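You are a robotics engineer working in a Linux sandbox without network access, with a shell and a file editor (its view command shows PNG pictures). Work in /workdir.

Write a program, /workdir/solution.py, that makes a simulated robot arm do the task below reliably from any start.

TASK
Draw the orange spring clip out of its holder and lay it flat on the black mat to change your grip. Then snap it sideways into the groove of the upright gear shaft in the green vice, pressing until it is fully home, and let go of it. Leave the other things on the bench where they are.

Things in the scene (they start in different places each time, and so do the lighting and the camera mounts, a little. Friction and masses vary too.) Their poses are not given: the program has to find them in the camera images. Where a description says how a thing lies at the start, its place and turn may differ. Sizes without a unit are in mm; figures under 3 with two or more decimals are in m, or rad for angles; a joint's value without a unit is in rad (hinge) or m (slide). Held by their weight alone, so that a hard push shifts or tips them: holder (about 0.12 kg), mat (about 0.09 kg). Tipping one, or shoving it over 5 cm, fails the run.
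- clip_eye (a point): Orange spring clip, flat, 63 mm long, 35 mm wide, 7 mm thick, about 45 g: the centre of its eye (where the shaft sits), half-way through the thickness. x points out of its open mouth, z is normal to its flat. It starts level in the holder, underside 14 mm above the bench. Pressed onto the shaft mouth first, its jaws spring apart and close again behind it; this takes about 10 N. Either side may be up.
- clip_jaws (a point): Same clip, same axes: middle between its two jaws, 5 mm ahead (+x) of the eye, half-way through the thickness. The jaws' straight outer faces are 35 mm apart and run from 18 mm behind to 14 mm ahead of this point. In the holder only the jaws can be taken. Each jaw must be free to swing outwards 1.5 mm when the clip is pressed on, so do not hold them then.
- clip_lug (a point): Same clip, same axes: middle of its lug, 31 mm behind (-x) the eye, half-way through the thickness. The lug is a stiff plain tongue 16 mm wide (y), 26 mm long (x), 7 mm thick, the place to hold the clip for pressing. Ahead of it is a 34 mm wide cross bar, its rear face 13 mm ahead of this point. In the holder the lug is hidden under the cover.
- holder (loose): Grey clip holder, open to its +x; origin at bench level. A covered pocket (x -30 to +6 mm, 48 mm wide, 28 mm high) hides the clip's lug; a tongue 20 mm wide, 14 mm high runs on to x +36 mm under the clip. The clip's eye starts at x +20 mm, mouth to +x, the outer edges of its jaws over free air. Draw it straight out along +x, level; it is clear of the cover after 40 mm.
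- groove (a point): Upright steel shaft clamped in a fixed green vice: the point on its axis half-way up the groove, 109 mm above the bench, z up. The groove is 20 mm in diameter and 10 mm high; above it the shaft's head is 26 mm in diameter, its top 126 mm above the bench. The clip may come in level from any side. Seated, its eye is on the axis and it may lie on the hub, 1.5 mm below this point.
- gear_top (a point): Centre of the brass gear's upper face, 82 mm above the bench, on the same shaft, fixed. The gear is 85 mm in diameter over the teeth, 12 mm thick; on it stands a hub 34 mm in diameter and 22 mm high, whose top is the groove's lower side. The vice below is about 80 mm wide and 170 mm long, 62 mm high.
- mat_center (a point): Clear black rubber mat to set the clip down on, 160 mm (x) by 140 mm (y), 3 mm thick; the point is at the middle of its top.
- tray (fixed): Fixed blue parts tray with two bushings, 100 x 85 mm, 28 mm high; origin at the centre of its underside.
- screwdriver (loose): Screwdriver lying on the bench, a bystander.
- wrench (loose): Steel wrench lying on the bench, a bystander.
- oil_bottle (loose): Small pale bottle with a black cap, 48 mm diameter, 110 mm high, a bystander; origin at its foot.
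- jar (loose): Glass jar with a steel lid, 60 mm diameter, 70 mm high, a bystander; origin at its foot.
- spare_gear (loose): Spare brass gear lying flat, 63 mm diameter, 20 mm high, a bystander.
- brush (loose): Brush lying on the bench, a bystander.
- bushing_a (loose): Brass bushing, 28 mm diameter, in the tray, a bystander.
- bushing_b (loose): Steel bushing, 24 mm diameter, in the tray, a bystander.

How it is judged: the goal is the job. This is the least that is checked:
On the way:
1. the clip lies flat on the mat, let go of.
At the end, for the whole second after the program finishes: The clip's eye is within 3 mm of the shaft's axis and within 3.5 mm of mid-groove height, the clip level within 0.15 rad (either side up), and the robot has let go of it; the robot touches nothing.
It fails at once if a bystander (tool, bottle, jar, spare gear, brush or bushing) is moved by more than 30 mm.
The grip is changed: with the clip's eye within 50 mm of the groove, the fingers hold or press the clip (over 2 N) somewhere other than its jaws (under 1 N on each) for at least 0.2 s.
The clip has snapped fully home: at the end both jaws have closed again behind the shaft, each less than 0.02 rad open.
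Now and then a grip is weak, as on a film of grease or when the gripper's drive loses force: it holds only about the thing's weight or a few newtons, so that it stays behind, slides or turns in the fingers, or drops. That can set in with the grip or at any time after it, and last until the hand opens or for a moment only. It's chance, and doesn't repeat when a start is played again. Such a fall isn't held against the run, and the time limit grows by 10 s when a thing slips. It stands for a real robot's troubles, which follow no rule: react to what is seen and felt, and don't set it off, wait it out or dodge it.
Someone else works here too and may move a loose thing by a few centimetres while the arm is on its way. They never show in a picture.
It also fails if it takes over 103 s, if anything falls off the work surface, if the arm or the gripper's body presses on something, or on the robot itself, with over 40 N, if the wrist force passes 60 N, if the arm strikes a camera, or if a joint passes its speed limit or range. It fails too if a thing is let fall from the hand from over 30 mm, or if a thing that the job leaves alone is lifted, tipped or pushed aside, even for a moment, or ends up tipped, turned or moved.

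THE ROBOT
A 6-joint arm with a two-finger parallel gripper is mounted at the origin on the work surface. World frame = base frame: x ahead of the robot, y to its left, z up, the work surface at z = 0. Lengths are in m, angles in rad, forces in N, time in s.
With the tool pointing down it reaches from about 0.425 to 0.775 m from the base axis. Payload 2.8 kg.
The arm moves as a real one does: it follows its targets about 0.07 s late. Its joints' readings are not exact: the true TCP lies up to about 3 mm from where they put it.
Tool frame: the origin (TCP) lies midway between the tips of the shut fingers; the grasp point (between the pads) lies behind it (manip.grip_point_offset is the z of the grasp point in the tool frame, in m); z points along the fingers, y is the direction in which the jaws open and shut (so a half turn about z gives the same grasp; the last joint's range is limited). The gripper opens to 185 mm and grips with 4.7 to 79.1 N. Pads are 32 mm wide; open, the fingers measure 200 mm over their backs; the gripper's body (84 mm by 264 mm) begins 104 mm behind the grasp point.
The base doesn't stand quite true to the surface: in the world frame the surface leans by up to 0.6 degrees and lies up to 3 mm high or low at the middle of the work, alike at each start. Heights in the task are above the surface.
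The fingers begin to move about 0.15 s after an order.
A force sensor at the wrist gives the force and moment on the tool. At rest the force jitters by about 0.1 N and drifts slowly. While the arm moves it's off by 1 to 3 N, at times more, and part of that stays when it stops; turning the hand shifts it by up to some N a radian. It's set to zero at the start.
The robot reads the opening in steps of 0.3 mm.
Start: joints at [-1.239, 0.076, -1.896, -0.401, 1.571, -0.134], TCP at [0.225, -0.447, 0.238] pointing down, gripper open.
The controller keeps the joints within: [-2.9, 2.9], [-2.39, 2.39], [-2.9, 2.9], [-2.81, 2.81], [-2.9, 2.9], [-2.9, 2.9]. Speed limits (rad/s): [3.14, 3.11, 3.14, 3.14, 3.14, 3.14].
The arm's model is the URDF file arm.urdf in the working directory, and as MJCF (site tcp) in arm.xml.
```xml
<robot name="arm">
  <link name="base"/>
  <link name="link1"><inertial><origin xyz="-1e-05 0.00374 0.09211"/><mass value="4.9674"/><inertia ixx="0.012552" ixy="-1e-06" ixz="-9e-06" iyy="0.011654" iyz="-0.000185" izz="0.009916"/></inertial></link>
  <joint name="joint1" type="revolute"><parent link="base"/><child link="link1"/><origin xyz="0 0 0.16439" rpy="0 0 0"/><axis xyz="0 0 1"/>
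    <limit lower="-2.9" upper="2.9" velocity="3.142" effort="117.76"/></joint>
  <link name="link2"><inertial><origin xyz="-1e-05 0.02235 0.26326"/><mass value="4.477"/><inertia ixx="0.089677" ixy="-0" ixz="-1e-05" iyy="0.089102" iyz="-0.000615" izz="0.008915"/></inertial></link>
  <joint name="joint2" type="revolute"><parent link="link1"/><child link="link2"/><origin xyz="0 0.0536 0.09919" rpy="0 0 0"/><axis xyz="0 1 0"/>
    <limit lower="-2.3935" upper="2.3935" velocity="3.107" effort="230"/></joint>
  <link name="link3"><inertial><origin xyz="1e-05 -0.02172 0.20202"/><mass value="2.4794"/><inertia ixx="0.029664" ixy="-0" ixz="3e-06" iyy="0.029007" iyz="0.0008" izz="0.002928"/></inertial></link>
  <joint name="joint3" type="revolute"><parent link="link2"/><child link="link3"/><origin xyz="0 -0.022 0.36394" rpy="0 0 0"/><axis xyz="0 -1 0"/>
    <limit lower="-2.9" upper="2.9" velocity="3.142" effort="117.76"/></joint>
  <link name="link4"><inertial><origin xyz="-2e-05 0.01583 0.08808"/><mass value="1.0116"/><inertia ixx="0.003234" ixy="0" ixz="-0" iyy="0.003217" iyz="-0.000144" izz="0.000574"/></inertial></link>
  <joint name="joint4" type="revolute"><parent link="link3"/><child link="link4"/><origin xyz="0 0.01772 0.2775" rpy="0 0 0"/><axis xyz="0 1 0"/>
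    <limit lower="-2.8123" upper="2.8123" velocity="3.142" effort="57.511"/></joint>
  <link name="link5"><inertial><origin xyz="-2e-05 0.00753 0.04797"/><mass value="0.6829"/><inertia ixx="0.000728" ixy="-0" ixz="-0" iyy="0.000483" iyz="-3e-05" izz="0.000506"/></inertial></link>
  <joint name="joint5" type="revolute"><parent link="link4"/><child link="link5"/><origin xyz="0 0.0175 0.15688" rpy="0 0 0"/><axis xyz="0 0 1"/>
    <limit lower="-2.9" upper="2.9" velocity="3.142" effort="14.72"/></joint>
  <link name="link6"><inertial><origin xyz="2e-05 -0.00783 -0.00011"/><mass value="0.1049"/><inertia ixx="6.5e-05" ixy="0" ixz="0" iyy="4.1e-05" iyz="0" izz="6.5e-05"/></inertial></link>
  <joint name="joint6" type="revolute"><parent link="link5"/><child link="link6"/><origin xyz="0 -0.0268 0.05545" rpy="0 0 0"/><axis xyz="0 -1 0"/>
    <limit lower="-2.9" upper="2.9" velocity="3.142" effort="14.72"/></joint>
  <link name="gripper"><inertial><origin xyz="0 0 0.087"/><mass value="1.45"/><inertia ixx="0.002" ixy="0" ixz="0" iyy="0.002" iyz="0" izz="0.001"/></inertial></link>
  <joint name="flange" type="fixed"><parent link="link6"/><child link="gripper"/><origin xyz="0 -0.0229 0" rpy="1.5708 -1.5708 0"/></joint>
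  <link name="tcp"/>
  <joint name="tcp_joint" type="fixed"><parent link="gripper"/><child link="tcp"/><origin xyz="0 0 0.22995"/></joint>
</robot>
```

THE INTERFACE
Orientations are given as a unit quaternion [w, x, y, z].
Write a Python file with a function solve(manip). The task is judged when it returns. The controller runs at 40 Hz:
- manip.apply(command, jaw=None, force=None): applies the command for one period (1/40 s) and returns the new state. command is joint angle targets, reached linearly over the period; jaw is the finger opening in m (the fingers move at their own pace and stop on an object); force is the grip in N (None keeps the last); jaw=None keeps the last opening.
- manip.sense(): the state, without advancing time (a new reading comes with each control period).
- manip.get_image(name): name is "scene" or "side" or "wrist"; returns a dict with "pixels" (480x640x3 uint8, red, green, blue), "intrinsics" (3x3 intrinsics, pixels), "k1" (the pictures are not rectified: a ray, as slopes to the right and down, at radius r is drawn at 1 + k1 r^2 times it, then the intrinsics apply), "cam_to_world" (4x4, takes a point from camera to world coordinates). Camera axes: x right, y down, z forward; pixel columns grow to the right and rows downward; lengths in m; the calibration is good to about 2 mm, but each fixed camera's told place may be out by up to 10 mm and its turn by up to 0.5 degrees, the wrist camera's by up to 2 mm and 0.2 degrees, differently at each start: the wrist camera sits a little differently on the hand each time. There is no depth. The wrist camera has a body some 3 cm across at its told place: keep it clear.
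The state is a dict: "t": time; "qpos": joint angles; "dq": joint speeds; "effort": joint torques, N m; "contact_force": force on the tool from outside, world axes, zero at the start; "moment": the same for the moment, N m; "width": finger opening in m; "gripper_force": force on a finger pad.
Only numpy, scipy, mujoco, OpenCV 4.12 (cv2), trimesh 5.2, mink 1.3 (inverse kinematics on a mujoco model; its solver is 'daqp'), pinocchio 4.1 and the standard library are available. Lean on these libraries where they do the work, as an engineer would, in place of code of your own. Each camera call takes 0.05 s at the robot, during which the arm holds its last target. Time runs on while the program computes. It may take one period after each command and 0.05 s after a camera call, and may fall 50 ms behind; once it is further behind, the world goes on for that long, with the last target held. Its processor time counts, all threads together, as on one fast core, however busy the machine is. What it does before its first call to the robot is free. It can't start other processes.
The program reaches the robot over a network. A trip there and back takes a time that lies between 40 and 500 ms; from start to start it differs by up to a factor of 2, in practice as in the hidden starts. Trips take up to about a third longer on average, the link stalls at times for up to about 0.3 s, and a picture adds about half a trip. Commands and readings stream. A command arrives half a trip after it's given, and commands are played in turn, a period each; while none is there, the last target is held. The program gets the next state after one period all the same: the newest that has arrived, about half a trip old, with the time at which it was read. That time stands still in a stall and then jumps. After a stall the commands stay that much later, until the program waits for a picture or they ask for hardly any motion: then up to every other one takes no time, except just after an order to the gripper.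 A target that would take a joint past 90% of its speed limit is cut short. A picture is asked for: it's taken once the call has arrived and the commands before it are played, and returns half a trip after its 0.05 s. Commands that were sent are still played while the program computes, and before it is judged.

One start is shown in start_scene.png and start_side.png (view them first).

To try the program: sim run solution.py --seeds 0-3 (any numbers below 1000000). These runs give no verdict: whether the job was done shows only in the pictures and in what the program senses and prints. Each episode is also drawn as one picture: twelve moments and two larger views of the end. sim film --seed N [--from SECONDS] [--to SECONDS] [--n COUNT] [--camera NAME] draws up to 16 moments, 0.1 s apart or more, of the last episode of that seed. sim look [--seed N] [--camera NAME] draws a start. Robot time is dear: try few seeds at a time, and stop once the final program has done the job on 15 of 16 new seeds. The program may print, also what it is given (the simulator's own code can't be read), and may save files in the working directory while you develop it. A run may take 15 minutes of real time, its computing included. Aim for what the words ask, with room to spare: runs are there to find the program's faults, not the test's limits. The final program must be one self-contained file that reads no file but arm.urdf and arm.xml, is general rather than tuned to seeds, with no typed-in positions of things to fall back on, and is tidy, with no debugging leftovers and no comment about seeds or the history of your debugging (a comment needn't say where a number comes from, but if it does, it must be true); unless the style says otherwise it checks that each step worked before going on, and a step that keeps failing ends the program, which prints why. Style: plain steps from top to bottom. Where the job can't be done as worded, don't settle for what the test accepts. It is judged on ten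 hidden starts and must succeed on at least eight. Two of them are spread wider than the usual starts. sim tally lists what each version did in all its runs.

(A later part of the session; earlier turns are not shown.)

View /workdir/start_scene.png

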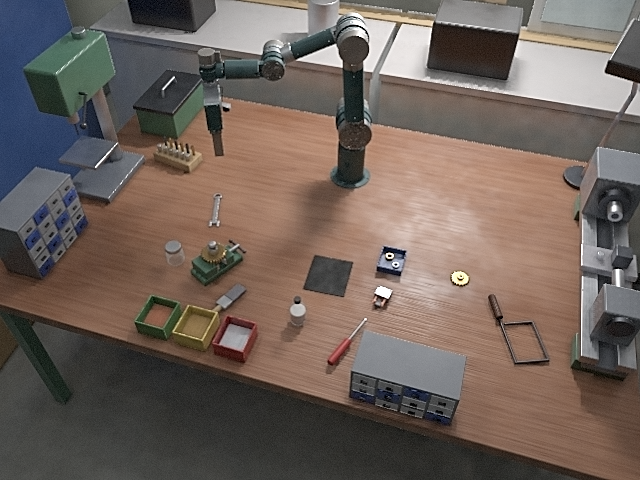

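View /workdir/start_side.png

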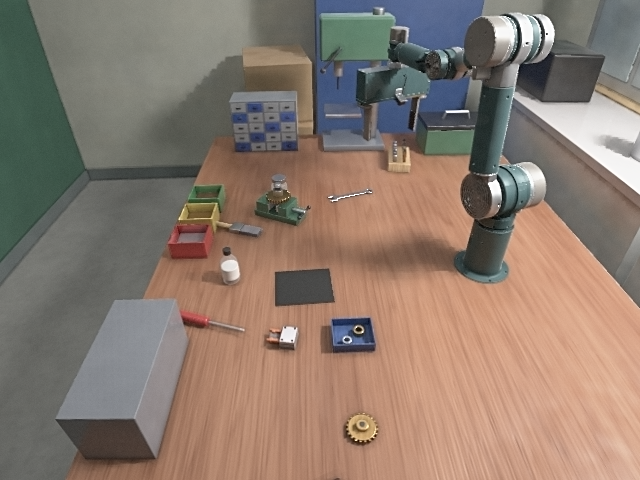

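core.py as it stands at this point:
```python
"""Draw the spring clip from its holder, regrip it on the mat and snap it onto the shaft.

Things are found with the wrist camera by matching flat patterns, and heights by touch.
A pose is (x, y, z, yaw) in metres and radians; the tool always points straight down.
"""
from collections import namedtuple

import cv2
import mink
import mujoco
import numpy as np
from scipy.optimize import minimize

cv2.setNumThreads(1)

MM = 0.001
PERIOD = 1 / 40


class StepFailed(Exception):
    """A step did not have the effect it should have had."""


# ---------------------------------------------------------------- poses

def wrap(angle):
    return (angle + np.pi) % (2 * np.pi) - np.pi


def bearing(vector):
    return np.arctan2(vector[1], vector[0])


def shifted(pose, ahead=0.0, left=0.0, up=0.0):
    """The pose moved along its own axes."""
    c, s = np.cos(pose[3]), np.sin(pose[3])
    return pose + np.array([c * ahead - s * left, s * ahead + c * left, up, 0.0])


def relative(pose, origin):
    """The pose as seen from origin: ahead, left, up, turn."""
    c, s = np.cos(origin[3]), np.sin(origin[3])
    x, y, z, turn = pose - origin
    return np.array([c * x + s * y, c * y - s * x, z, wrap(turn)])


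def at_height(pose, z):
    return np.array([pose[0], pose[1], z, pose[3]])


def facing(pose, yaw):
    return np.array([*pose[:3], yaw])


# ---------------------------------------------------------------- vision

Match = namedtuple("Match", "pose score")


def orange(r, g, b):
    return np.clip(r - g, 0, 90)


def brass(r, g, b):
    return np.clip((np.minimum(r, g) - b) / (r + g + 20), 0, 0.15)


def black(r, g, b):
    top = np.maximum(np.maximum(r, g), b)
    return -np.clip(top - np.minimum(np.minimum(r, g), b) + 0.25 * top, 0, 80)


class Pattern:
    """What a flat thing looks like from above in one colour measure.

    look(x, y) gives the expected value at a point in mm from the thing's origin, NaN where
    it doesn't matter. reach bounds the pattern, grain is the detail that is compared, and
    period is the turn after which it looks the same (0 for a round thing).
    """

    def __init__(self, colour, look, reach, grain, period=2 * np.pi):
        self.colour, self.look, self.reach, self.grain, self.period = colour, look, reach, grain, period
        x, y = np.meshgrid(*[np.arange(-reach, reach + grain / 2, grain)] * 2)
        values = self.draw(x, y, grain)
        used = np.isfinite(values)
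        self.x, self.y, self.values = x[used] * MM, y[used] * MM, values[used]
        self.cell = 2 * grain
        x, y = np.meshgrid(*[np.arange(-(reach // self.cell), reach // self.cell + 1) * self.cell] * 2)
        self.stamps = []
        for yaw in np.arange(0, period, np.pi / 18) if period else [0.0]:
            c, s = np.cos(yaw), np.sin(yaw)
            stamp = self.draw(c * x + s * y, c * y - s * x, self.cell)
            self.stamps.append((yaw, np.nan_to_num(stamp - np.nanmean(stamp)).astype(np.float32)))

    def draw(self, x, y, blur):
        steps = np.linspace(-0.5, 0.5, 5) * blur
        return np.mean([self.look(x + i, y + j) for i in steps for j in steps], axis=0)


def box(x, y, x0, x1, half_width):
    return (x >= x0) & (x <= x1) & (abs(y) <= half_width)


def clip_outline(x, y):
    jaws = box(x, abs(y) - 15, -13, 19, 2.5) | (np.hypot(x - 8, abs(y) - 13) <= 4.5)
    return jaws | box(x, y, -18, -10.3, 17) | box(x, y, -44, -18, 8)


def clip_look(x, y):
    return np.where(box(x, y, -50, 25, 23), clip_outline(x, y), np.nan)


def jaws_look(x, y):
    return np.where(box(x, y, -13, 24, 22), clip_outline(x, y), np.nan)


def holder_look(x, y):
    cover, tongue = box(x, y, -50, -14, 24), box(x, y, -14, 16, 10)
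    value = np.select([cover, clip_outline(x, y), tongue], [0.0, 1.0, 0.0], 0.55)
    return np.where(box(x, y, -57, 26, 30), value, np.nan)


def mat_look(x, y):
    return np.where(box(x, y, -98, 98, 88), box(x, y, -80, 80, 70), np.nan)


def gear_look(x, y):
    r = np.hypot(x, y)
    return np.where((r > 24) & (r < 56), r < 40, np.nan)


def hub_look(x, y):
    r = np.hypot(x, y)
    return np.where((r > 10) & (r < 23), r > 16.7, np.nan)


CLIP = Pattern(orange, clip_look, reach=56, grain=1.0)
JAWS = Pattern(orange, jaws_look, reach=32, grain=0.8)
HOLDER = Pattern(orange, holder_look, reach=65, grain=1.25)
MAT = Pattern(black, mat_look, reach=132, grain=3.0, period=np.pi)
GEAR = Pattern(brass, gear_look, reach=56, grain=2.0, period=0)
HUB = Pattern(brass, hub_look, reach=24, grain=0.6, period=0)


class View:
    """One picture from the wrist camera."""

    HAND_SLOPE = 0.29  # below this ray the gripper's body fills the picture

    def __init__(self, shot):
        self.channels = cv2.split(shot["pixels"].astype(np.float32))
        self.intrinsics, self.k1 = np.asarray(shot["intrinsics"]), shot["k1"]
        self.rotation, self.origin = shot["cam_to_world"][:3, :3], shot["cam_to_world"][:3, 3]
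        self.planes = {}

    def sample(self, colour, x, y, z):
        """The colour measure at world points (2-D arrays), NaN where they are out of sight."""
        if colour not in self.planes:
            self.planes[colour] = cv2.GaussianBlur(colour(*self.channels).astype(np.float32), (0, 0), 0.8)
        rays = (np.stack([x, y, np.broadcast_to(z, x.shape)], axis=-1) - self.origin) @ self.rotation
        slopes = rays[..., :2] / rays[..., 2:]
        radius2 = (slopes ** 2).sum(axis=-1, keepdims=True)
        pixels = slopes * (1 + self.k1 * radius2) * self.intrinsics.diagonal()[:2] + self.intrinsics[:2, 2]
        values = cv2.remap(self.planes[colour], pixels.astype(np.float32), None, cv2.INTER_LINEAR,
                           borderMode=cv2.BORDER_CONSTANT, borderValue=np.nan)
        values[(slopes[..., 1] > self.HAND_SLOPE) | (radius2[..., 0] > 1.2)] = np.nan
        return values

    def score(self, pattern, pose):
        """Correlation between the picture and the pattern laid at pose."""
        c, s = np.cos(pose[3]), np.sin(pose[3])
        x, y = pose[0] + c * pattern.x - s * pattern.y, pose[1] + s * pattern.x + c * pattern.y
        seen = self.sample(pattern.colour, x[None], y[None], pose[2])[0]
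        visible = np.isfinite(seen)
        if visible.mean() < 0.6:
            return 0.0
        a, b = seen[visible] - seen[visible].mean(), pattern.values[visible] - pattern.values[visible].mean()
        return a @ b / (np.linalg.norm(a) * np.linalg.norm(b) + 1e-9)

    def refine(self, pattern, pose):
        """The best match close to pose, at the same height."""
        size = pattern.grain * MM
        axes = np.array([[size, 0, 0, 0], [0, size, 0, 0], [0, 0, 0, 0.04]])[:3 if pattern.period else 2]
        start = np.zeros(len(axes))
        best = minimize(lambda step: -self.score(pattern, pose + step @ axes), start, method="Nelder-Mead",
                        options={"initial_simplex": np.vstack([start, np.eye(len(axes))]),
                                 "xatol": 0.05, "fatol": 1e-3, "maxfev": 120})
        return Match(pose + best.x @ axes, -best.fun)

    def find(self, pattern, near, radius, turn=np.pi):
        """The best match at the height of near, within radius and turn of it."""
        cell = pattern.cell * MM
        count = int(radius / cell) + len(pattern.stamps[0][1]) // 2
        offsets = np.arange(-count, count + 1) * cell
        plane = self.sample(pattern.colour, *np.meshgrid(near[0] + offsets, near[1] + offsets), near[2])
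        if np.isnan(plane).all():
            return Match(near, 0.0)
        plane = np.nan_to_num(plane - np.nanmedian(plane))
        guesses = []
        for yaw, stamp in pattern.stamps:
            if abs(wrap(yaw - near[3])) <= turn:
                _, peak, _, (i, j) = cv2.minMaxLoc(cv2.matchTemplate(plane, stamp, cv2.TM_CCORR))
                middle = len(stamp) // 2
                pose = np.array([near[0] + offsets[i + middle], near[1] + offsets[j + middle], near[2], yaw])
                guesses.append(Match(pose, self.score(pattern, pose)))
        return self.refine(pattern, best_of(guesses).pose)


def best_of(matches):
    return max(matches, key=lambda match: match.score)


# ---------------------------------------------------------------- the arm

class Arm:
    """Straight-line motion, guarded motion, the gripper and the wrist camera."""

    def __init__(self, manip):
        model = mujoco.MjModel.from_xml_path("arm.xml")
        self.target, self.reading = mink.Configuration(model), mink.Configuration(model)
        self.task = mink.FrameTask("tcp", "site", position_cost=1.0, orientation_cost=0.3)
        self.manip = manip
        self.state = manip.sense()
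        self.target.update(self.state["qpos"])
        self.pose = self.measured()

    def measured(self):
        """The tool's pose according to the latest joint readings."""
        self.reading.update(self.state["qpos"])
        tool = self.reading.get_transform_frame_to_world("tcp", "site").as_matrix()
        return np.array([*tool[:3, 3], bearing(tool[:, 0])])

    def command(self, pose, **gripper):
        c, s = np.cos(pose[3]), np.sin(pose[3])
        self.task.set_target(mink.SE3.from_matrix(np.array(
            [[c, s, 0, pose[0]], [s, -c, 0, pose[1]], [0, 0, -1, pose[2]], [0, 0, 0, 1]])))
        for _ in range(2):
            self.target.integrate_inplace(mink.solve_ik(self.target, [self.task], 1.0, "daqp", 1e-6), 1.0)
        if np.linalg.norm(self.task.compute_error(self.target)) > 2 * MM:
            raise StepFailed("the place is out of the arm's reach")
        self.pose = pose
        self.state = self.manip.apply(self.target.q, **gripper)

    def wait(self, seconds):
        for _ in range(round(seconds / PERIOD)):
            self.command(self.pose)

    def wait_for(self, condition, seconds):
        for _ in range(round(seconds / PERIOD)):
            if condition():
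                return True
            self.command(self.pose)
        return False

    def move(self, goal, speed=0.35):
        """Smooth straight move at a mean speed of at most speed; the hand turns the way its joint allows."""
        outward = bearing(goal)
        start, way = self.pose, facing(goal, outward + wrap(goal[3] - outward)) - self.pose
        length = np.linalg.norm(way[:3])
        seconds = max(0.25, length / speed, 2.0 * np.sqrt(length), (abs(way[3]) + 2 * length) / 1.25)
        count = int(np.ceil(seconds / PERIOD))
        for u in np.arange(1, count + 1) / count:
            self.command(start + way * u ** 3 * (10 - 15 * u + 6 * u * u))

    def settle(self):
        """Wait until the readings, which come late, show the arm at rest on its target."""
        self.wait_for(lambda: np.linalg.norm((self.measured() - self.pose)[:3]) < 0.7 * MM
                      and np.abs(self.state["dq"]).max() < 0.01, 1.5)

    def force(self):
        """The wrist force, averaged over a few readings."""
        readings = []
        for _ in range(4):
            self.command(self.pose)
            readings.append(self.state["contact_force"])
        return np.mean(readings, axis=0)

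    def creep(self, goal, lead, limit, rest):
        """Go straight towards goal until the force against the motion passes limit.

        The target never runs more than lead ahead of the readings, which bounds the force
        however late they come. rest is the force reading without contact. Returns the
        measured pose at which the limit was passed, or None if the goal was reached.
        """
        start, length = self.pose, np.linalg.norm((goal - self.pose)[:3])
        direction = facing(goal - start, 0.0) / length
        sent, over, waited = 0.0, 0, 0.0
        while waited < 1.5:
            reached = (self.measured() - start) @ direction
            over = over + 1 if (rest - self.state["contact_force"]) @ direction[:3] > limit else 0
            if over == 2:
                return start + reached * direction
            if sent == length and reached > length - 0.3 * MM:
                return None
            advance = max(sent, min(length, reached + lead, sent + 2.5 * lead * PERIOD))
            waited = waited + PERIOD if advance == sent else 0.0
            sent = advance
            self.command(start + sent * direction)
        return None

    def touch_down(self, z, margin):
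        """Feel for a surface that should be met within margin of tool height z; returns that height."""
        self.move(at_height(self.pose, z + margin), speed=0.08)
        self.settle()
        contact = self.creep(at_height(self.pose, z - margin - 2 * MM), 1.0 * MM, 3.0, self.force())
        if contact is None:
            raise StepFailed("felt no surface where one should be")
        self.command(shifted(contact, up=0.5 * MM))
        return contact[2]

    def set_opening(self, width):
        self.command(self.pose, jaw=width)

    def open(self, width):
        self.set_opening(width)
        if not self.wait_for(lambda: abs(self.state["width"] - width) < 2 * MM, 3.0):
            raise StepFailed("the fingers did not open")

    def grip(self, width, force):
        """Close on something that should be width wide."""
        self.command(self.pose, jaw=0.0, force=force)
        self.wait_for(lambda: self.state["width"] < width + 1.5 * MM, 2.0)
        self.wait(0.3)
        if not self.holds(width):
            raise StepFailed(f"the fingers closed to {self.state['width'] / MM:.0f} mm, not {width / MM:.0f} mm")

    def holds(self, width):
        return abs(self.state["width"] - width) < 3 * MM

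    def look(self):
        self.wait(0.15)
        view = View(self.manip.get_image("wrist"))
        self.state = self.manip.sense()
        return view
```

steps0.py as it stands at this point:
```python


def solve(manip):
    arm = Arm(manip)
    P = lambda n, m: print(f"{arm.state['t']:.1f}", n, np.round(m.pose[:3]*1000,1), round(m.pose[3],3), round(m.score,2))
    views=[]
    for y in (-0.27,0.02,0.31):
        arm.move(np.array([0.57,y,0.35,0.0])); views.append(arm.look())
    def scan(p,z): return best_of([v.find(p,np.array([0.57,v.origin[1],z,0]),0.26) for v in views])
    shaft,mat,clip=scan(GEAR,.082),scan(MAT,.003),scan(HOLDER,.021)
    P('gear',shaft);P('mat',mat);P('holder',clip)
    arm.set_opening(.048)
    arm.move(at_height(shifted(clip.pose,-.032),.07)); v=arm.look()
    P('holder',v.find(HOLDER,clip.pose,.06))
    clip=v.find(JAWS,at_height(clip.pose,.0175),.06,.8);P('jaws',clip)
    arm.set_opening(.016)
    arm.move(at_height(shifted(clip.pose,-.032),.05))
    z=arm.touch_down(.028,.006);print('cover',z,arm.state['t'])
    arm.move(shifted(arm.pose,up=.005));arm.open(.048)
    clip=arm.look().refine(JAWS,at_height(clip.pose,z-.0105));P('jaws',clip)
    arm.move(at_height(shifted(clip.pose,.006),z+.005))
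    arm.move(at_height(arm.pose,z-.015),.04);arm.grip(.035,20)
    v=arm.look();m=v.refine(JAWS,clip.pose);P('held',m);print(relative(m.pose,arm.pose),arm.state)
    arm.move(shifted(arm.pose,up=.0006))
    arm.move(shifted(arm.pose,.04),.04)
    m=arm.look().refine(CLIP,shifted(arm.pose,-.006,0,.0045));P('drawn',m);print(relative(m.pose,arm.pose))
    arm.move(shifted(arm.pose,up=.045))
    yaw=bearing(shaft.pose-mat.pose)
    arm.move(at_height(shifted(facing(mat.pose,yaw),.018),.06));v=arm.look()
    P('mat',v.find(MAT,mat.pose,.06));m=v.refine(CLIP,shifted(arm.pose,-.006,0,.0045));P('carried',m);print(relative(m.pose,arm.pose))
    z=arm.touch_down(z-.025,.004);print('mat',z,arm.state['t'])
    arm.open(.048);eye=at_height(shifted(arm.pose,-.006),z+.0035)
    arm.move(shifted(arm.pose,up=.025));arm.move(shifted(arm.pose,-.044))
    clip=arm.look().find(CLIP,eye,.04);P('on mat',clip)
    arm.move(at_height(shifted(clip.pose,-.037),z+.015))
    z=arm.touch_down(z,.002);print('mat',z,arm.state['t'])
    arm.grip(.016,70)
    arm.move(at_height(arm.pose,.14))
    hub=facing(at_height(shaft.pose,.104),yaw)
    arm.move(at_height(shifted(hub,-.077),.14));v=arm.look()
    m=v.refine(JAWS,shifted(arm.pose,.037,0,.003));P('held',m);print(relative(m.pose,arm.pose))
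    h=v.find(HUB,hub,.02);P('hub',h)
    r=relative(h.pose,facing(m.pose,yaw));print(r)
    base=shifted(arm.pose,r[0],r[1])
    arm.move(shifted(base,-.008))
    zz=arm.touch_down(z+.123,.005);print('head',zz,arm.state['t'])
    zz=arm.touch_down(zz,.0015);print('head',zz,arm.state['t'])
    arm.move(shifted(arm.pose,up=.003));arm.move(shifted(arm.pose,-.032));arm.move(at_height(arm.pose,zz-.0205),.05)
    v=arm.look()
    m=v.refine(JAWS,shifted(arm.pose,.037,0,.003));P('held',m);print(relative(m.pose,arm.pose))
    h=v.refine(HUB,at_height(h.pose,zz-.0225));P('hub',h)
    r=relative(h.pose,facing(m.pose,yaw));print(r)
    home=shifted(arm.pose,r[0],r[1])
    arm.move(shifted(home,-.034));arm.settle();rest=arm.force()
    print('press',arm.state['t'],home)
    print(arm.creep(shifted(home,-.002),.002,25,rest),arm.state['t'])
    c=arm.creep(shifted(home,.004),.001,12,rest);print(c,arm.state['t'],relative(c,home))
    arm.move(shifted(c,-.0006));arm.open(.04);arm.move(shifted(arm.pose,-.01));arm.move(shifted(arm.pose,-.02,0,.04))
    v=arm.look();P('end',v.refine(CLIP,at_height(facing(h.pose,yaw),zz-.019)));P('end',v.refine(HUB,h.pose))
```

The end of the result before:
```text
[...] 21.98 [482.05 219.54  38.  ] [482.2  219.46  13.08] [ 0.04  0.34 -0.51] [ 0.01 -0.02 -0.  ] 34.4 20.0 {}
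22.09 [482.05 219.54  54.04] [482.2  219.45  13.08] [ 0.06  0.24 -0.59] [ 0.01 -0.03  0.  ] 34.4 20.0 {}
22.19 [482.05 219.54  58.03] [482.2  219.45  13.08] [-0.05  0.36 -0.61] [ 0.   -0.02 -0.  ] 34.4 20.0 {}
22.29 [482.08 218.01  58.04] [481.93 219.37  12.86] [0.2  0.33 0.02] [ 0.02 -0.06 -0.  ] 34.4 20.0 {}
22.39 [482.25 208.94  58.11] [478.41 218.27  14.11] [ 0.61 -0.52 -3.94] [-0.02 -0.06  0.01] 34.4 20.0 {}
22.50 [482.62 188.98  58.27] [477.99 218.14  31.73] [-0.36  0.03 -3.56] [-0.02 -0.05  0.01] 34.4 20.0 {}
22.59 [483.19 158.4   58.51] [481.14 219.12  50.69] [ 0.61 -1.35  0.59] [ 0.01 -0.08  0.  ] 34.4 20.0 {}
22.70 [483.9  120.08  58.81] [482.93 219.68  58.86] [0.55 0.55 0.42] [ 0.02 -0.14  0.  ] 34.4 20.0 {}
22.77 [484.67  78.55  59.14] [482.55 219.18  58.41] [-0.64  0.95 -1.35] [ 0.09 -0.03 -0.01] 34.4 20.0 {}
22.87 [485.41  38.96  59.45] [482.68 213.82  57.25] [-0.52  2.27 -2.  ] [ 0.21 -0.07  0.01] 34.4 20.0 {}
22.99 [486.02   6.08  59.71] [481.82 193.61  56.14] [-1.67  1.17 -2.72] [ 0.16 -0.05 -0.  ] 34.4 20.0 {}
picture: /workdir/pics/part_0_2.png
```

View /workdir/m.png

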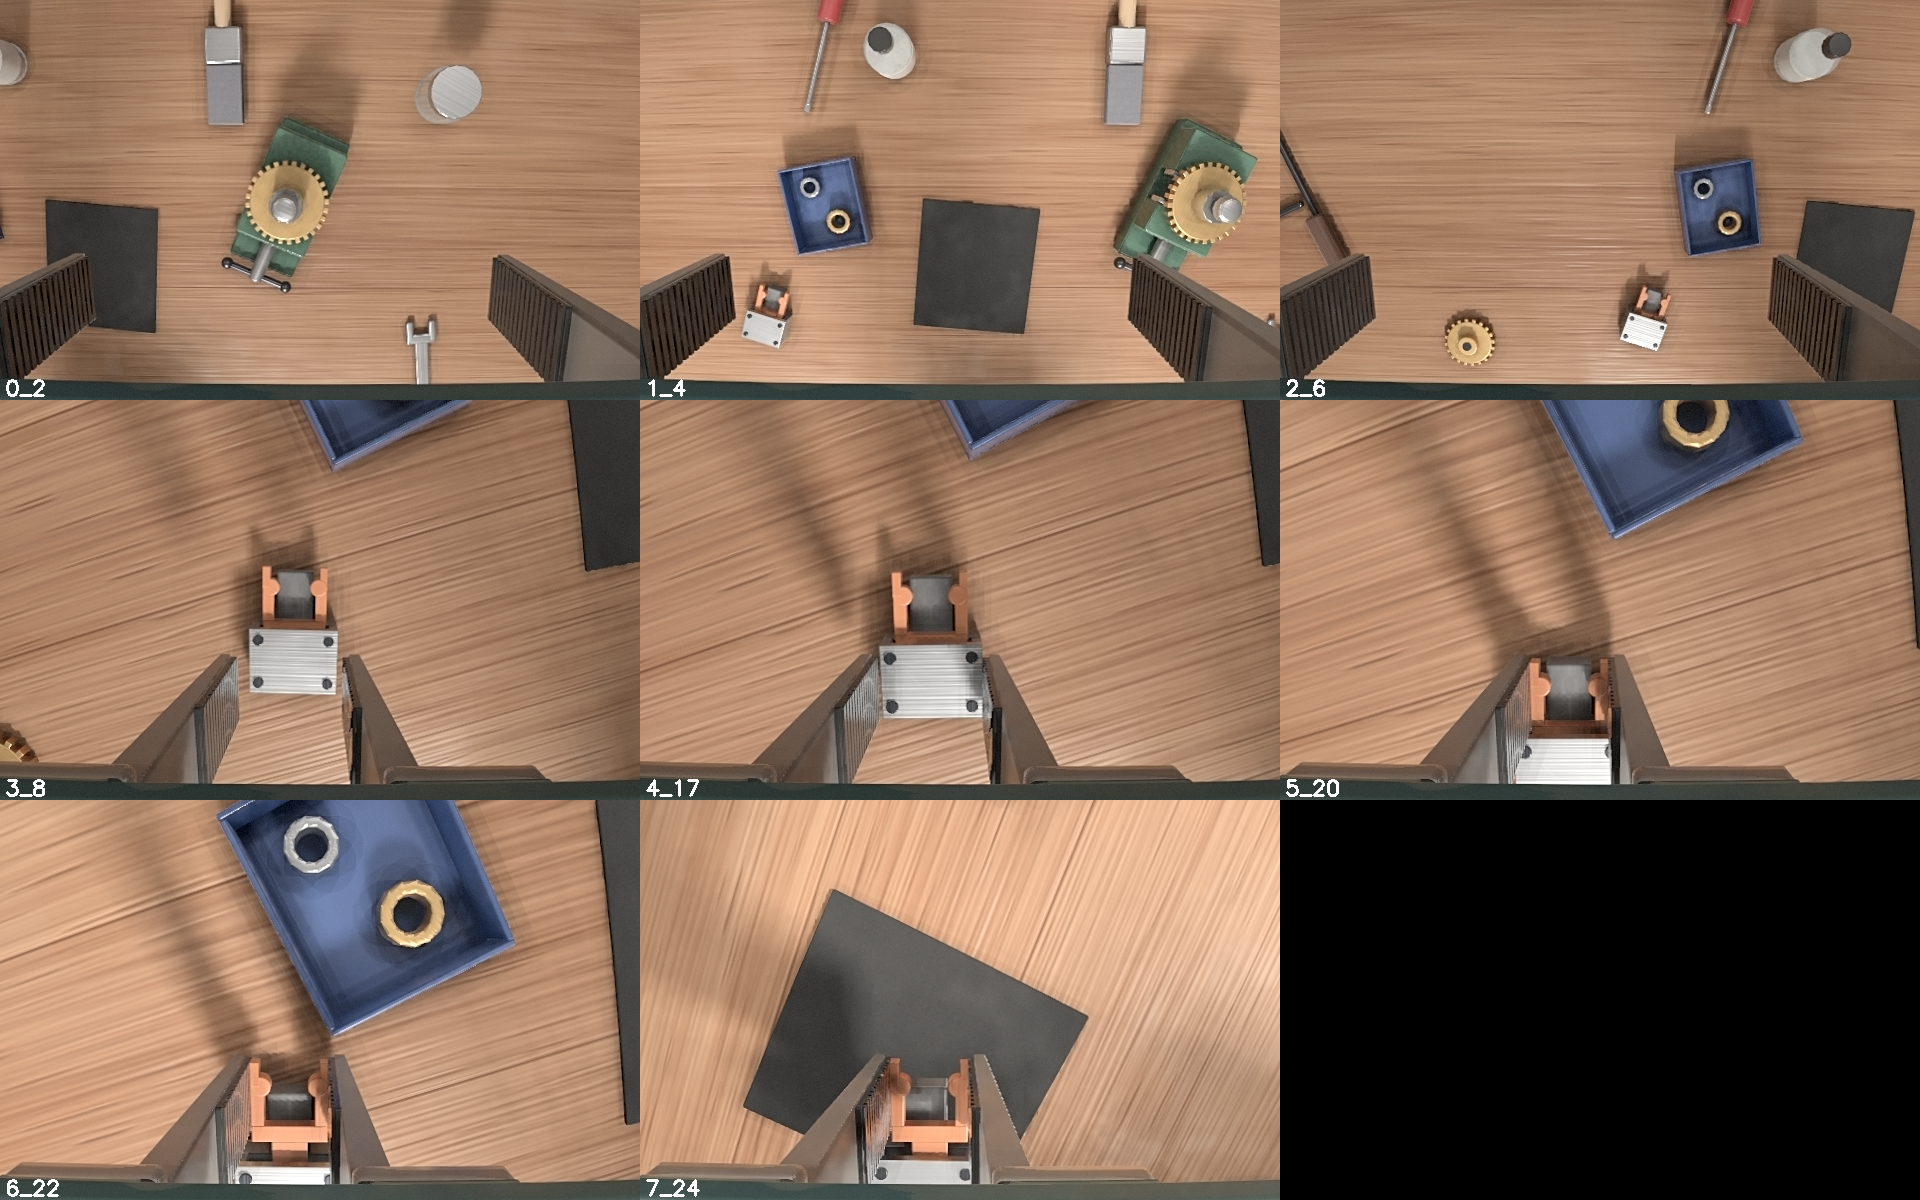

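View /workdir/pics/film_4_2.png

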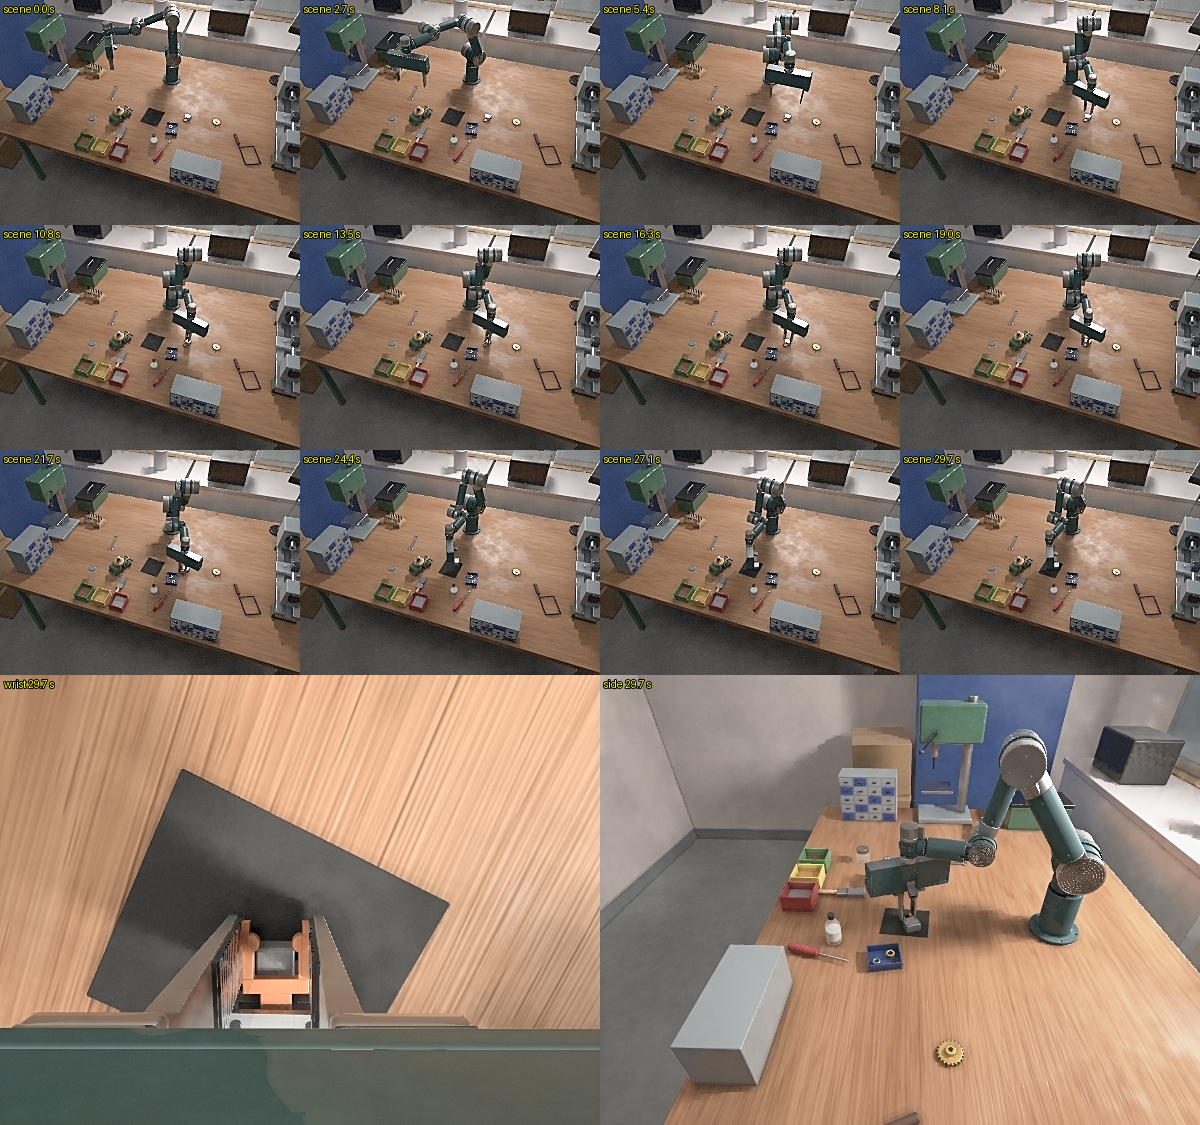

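```bash
cd /workdir; python -c "import matplotlib" ; cat > plot.py <<'E'
import cv2,numpy as np
def plot(rows,fn='m.png',W=1700,H=230):
    out=[]
    for name,series in rows:
        I=np.full((H,W,3),255,np.uint8);X=np.concatenate([s[0] for s in series]);Y=np.concatenate([s[1] for s in series])
        x0,x1,y0,y1=X.min(),X.max(),Y.min(),Y.max()+1e-9
        f=lambda x,y:np.c_[60+(x-x0)/(x1-x0)*(W-70),H-15-(y-y0)/(y1-y0)*(H-30)].astype(np.int32)
        for y in np.linspace(y0,y1,5):
            p=f(np.array([x0,x1]),np.array([y,y]));cv2.line(I,p[0],p[1],(225,)*3);cv2.putText(I,'%.2f'%y,(0,p[0,1]),0,.4,(0,0,0))
        for x in range(int(x0)+1,int(x1)+1):
            p=f(np.array([x,x]),np.array([y0,y1]));cv2.line(I,p[0],p[1],(225,)*3);cv2.putText(I,str(x),(p[0,0],H-2),0,.4,(0,0,0))
        for s,c in zip(series,[(255,0,0),(0,0,255),(0,160,0),(0,0,0)]):cv2.polylines(I,[f(*s)],False,c,1,cv2.LINE_AA)
        cv2.putText(I,name,(70,14),0,.5,(0,0,0));out.append(I)
    cv2.imwrite(fn,np.vstack(out))
E
python -c "
from plot import *;import pickle
im,L=pickle.load(open('d/3dc2.pkl','rb'))
L=[l for l in L if 8.2<l[2]['t']<20]
t=np.array([l[2]['t'] for l in L]);qc=np.array([l[0] for l in L]);q=np.array([l[2]['qpos'] for l in L]);ef=np.array([l[2]['effort'] for l in L])
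R=[]
for j in range(4):
    R.append((f'q{j+1}',[(t+.4,qc[:,j]*1e3),(t,q[:,j]*1e3)]));R.append(('eff',[(t,ef[:,j])]))
plot(R,H=200)"
```

View /workdir/m.png

```text
Traceback (most recent call last):
  File "<string>", line 1, in <module>
    import matplotlib
ModuleNotFoundError: No module named 'matplotlib'
```

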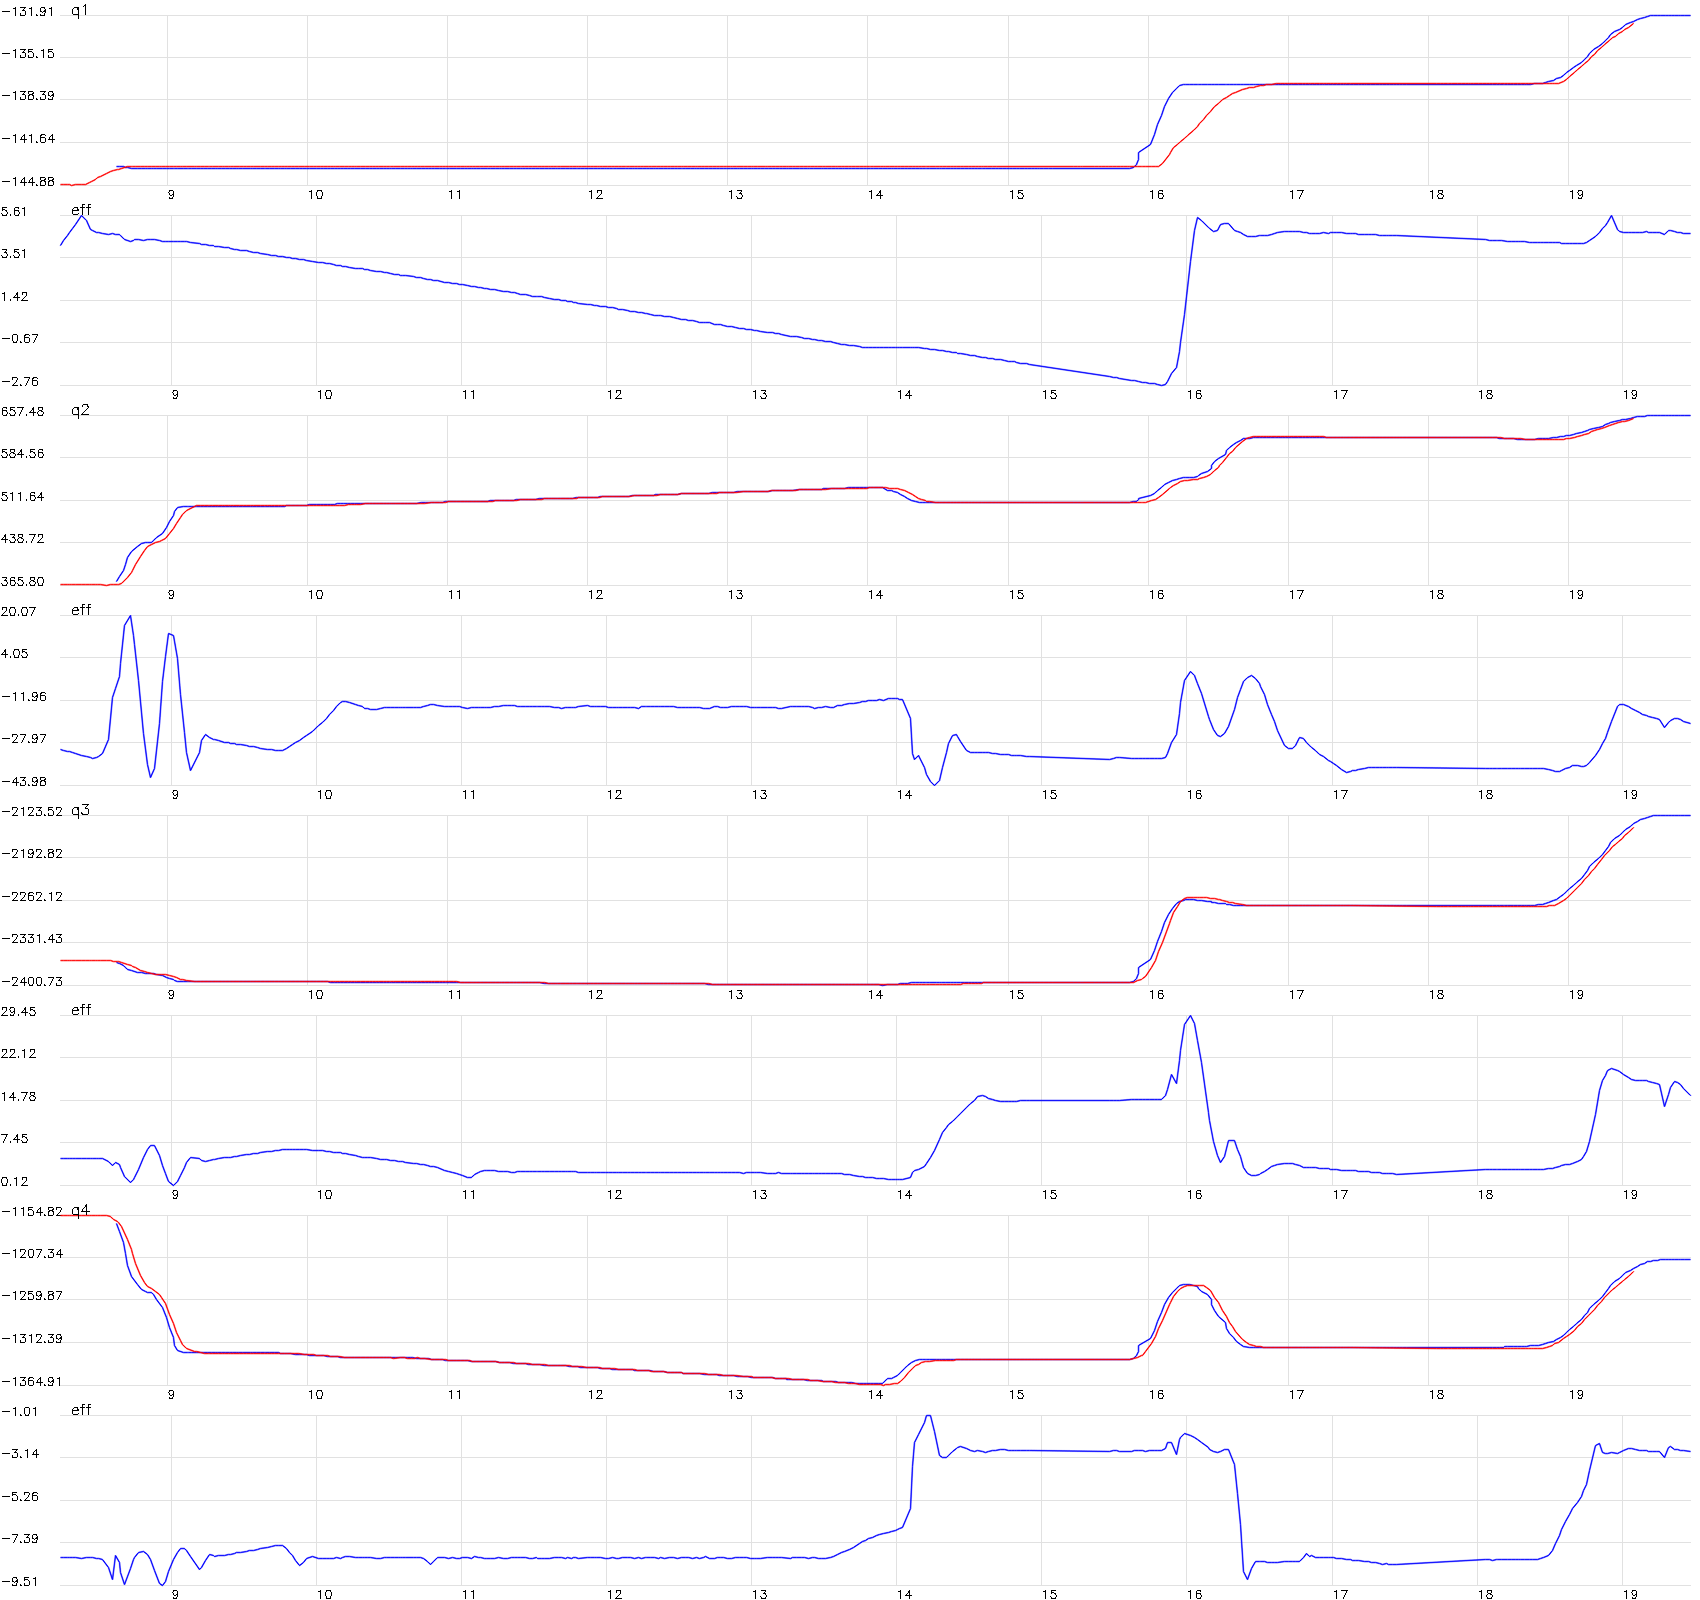

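```bash
cd /workdir; python - <<'E'
s=open('core.py').read()
s=s.replace("2.0 * np.sqrt(length)","2.8 * np.sqrt(length)").replace("< 0.7 * MM\n","< 0.5 * MM\n").replace("speed=0.08)","speed=0.05)")
s=s.replace('''should be width wide."""
''','''should be width wide."""
        self.settle()
''')
open('core.py','w').write(s)
s=open('steps0.py').read()
s=s.replace("    arm.move(shifted(arm.pose,up=.0006))\n","").replace("arm.move(shifted(arm.pose,.04),.04)","arm.move(shifted(arm.pose,.04),.016)").replace("z-.015),.04)","z-.015),.025)")
s=s.replace("up=.005));arm.open","up=.008));arm.open").replace("z+.005))","z+.008))").replace("up=.003));arm.move(shifted(arm.pose,-.032));arm.move(at_height(arm.pose,zz-.0205),.05)","up=.005));arm.move(shifted(arm.pose,-.032));arm.move(at_height(arm.pose,zz-.0205),.03)")
open('steps0.py','w').write(s)
E
cat core.py steps0.py rec.py > dev.py; sim run dev.py --seeds 1-2
```

```text
seed 1: ran (56.76 s, 0.29 s of it while the program computed)
  peaks (forces smoothed over 0.04 s; joint_speed as a share of its limit): {'wrist_N': 19.4, 'joint_speed': 0.46}
  printed:
    6.9 gear [ 599.4 -273.6   82. ] 0.0 0.76
    6.9 mat [ 516.5 -125.6    3. ] -0.017 0.98
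    6.9 holder [491.   -0.9  21. ] -0.065 0.89
    9.7 holder [491.3  -1.2  21. ] -0.08 0.9
    9.7 jaws [491.4  -1.2  17.5] -0.075 0.78
    cover 0.0267548145678497 16.325
    18.1 jaws [491.1  -0.7  16.3] -0.064 0.71
    21.6 held [491.4   0.8  16.3] -0.062 0.73
    [-0.0057  0.0015  0.0045  0.0018] {'t': 21.6083, 'qpos': array([-0.1369,  0.6188, -2.2712, -1.3188,  1.5708, -0.0733]), 'dq': array([ 0.0016,  0.0005, -0.0019, -0.0009,  0.0021,  0.0001]), 'effort': array([  4.6458, -31.5349,   1.9436,  -7.8845,  -0.2029,  -0.7029]), 'contact_force': array([1.333 , 1.196 , 2.4477]), 'moment': array([-0.008 , -0.1567,  0.0342]), 'gripper_force': 19.999864865094423, 'width': 0.034447}
    24.9 drawn [532.1  -2.   16.3] -0.047 0.72
    [-0.005   0.0013  0.0045  0.0167]
    27.3 mat [ 518.4 -125.4    3. ] -0.019 0.73
    27.3 carried [ 523.7 -133.7   64.5] -1.042 0.89
    [-0.0074  0.0023  0.0045  0.0182]
    mat 0.001836093100370667 31.475
    33.9 on mat [ 527.7 -135.5    5.3] 5.246 0.8
    mat 0.0018537070981691217 37.7417
    43.0 held [ 582.8 -240.3  143. ] -1.073 0.82
    [ 0.0399  0.0018  0.003  -0.0133]
    43.0 hub [ 600.5 -273.8  104. ] 0.0 0.96
    [ 0.0379 -0.0009 -0.039   1.0601]
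    head 0.12434309513691691 49.825
    Traceback (most recent call last):
      File "/workdir/dev.py", line 408, in solve
        try: _solve(r)
             ~~~~~~^^^
      File "/workdir/dev.py", line 381, in solve
        zz=arm.touch_down(zz,.0015);print('head',zz,arm.state['t'])
      File "/workdir/dev.py", line 307, in touch_down
        raise StepFailed("felt no surface where one should be")
    program.StepFailed: felt no surface where one should be
    
    log 0779
seed 2: ran (79.35 s, 0.33 s of it while the program computed)
  peaks (forces smoothed over 0.04 s; joint_speed as a share of its limit): {'wrist_N': 20.2, 'joint_speed': 0.49}; upsets: ['mat was moved 19 mm at 28.3 s']
  printed:
    7.2 gear [ 571.9 -252.1   82. ] 0.0 0.72
    7.2 mat [480.2 -14.4   3. ] 3.052 0.98
    7.2 holder [438.3 233.3  21. ] 5.991 0.85
    10.1 holder [438.6 233.3  21. ] 5.953 0.93
    10.1 jaws [438.6 233.4  17.5] 5.967 0.8
    cover 0.02742533165063263 17.45
    19.4 jaws [438.2 233.5  16.9] 5.979 0.78
    23.4 held [438.4 233.   16.9] 5.986 0.75
    [-0.0057 -0.0004  0.0045  0.007 ] {'t': 23.375, 'qpos': array([ 0.3472,  0.6199, -2.2575, -1.3064,  1.5708,  0.6515]), 'dq': array([-0.0017,  0.0003, -0.0018, -0.0013,  0.0015, -0.0019]), 'effort': array([  4.8841, -31.4691,   2.156 ,  -7.2945,  -0.1257,  -0.707 ]), 'contact_force': array([0.654 , 0.4568, 1.7391]), 'moment': array([ 0.0592, -0.1141, -0.014 ]), 'gripper_force': 20.000059437006712, 'width': 0.034447}
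    26.8 drawn [476.  221.5  16.9] -0.305 0.82
    [-0.0064 -0.0001  0.0045 -0.0004]
    29.7 mat [496.8 -22.8   3. ] 3.05 0.73
    29.7 carried [484.  -26.5  64.5] -1.213 0.88
    [-0.0054 -0.0009  0.0045 -0.0107]
    mat 0.001850905554841048 34.9417
    37.6 on mat [488.  -24.    5.4] 5.076 0.9
    mat 0.0019523322379471908 41.6583
    47.5 held [ 554.9 -218.3  143. ] -1.313 0.8
    [ 0.0394 -0.0037  0.003  -0.11  ]
    47.5 hub [ 571.2 -250.2  104. ] 0.0 0.96
    [ 0.0357  0.0038 -0.039   1.2027]
    head 0.12316831457852023 55.5583
    head 0.12264911583110061 60.1083
    62.6 held [ 559.6 -211.7  105.1] -1.236 0.8
    [ 0.0393 -0.0007  0.003  -0.033 ]
    62.6 hub [ 571.5 -250.1  100.1] 0.0 0.97
    [ 0.0401 -0.0028 -0.005   1.2027]
    press 63.7333 [ 0.558  -0.2133  0.1021 -1.2027]
    None 73.2667
    Traceback (most recent call last):
      File "/workdir/dev.py", line 408, in solve
        try: _solve(r)
             ~~~~~~^^^
      File "/workdir/dev.py", line 391, in solve
        c=arm.creep(shifted(home,.004),.001,12,rest);print(c,arm.state['t'],relative(c,home))
                                                                            ~~~~~~~~^^^^^^^^
      File "/workdir/dev.py", line 43, in relative
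        x, y, z, turn = pose - origin
                        ~~~~~^~~~~~~~
    TypeError: unsupported operand type(s) for -: 'NoneType' and 'float'
    
    log 2b47
seed 1 drawn, picture: /workdir/pics/film_6_1.png
seed 2 drawn, picture: /workdir/pics/film_6_2.png
2 run
```

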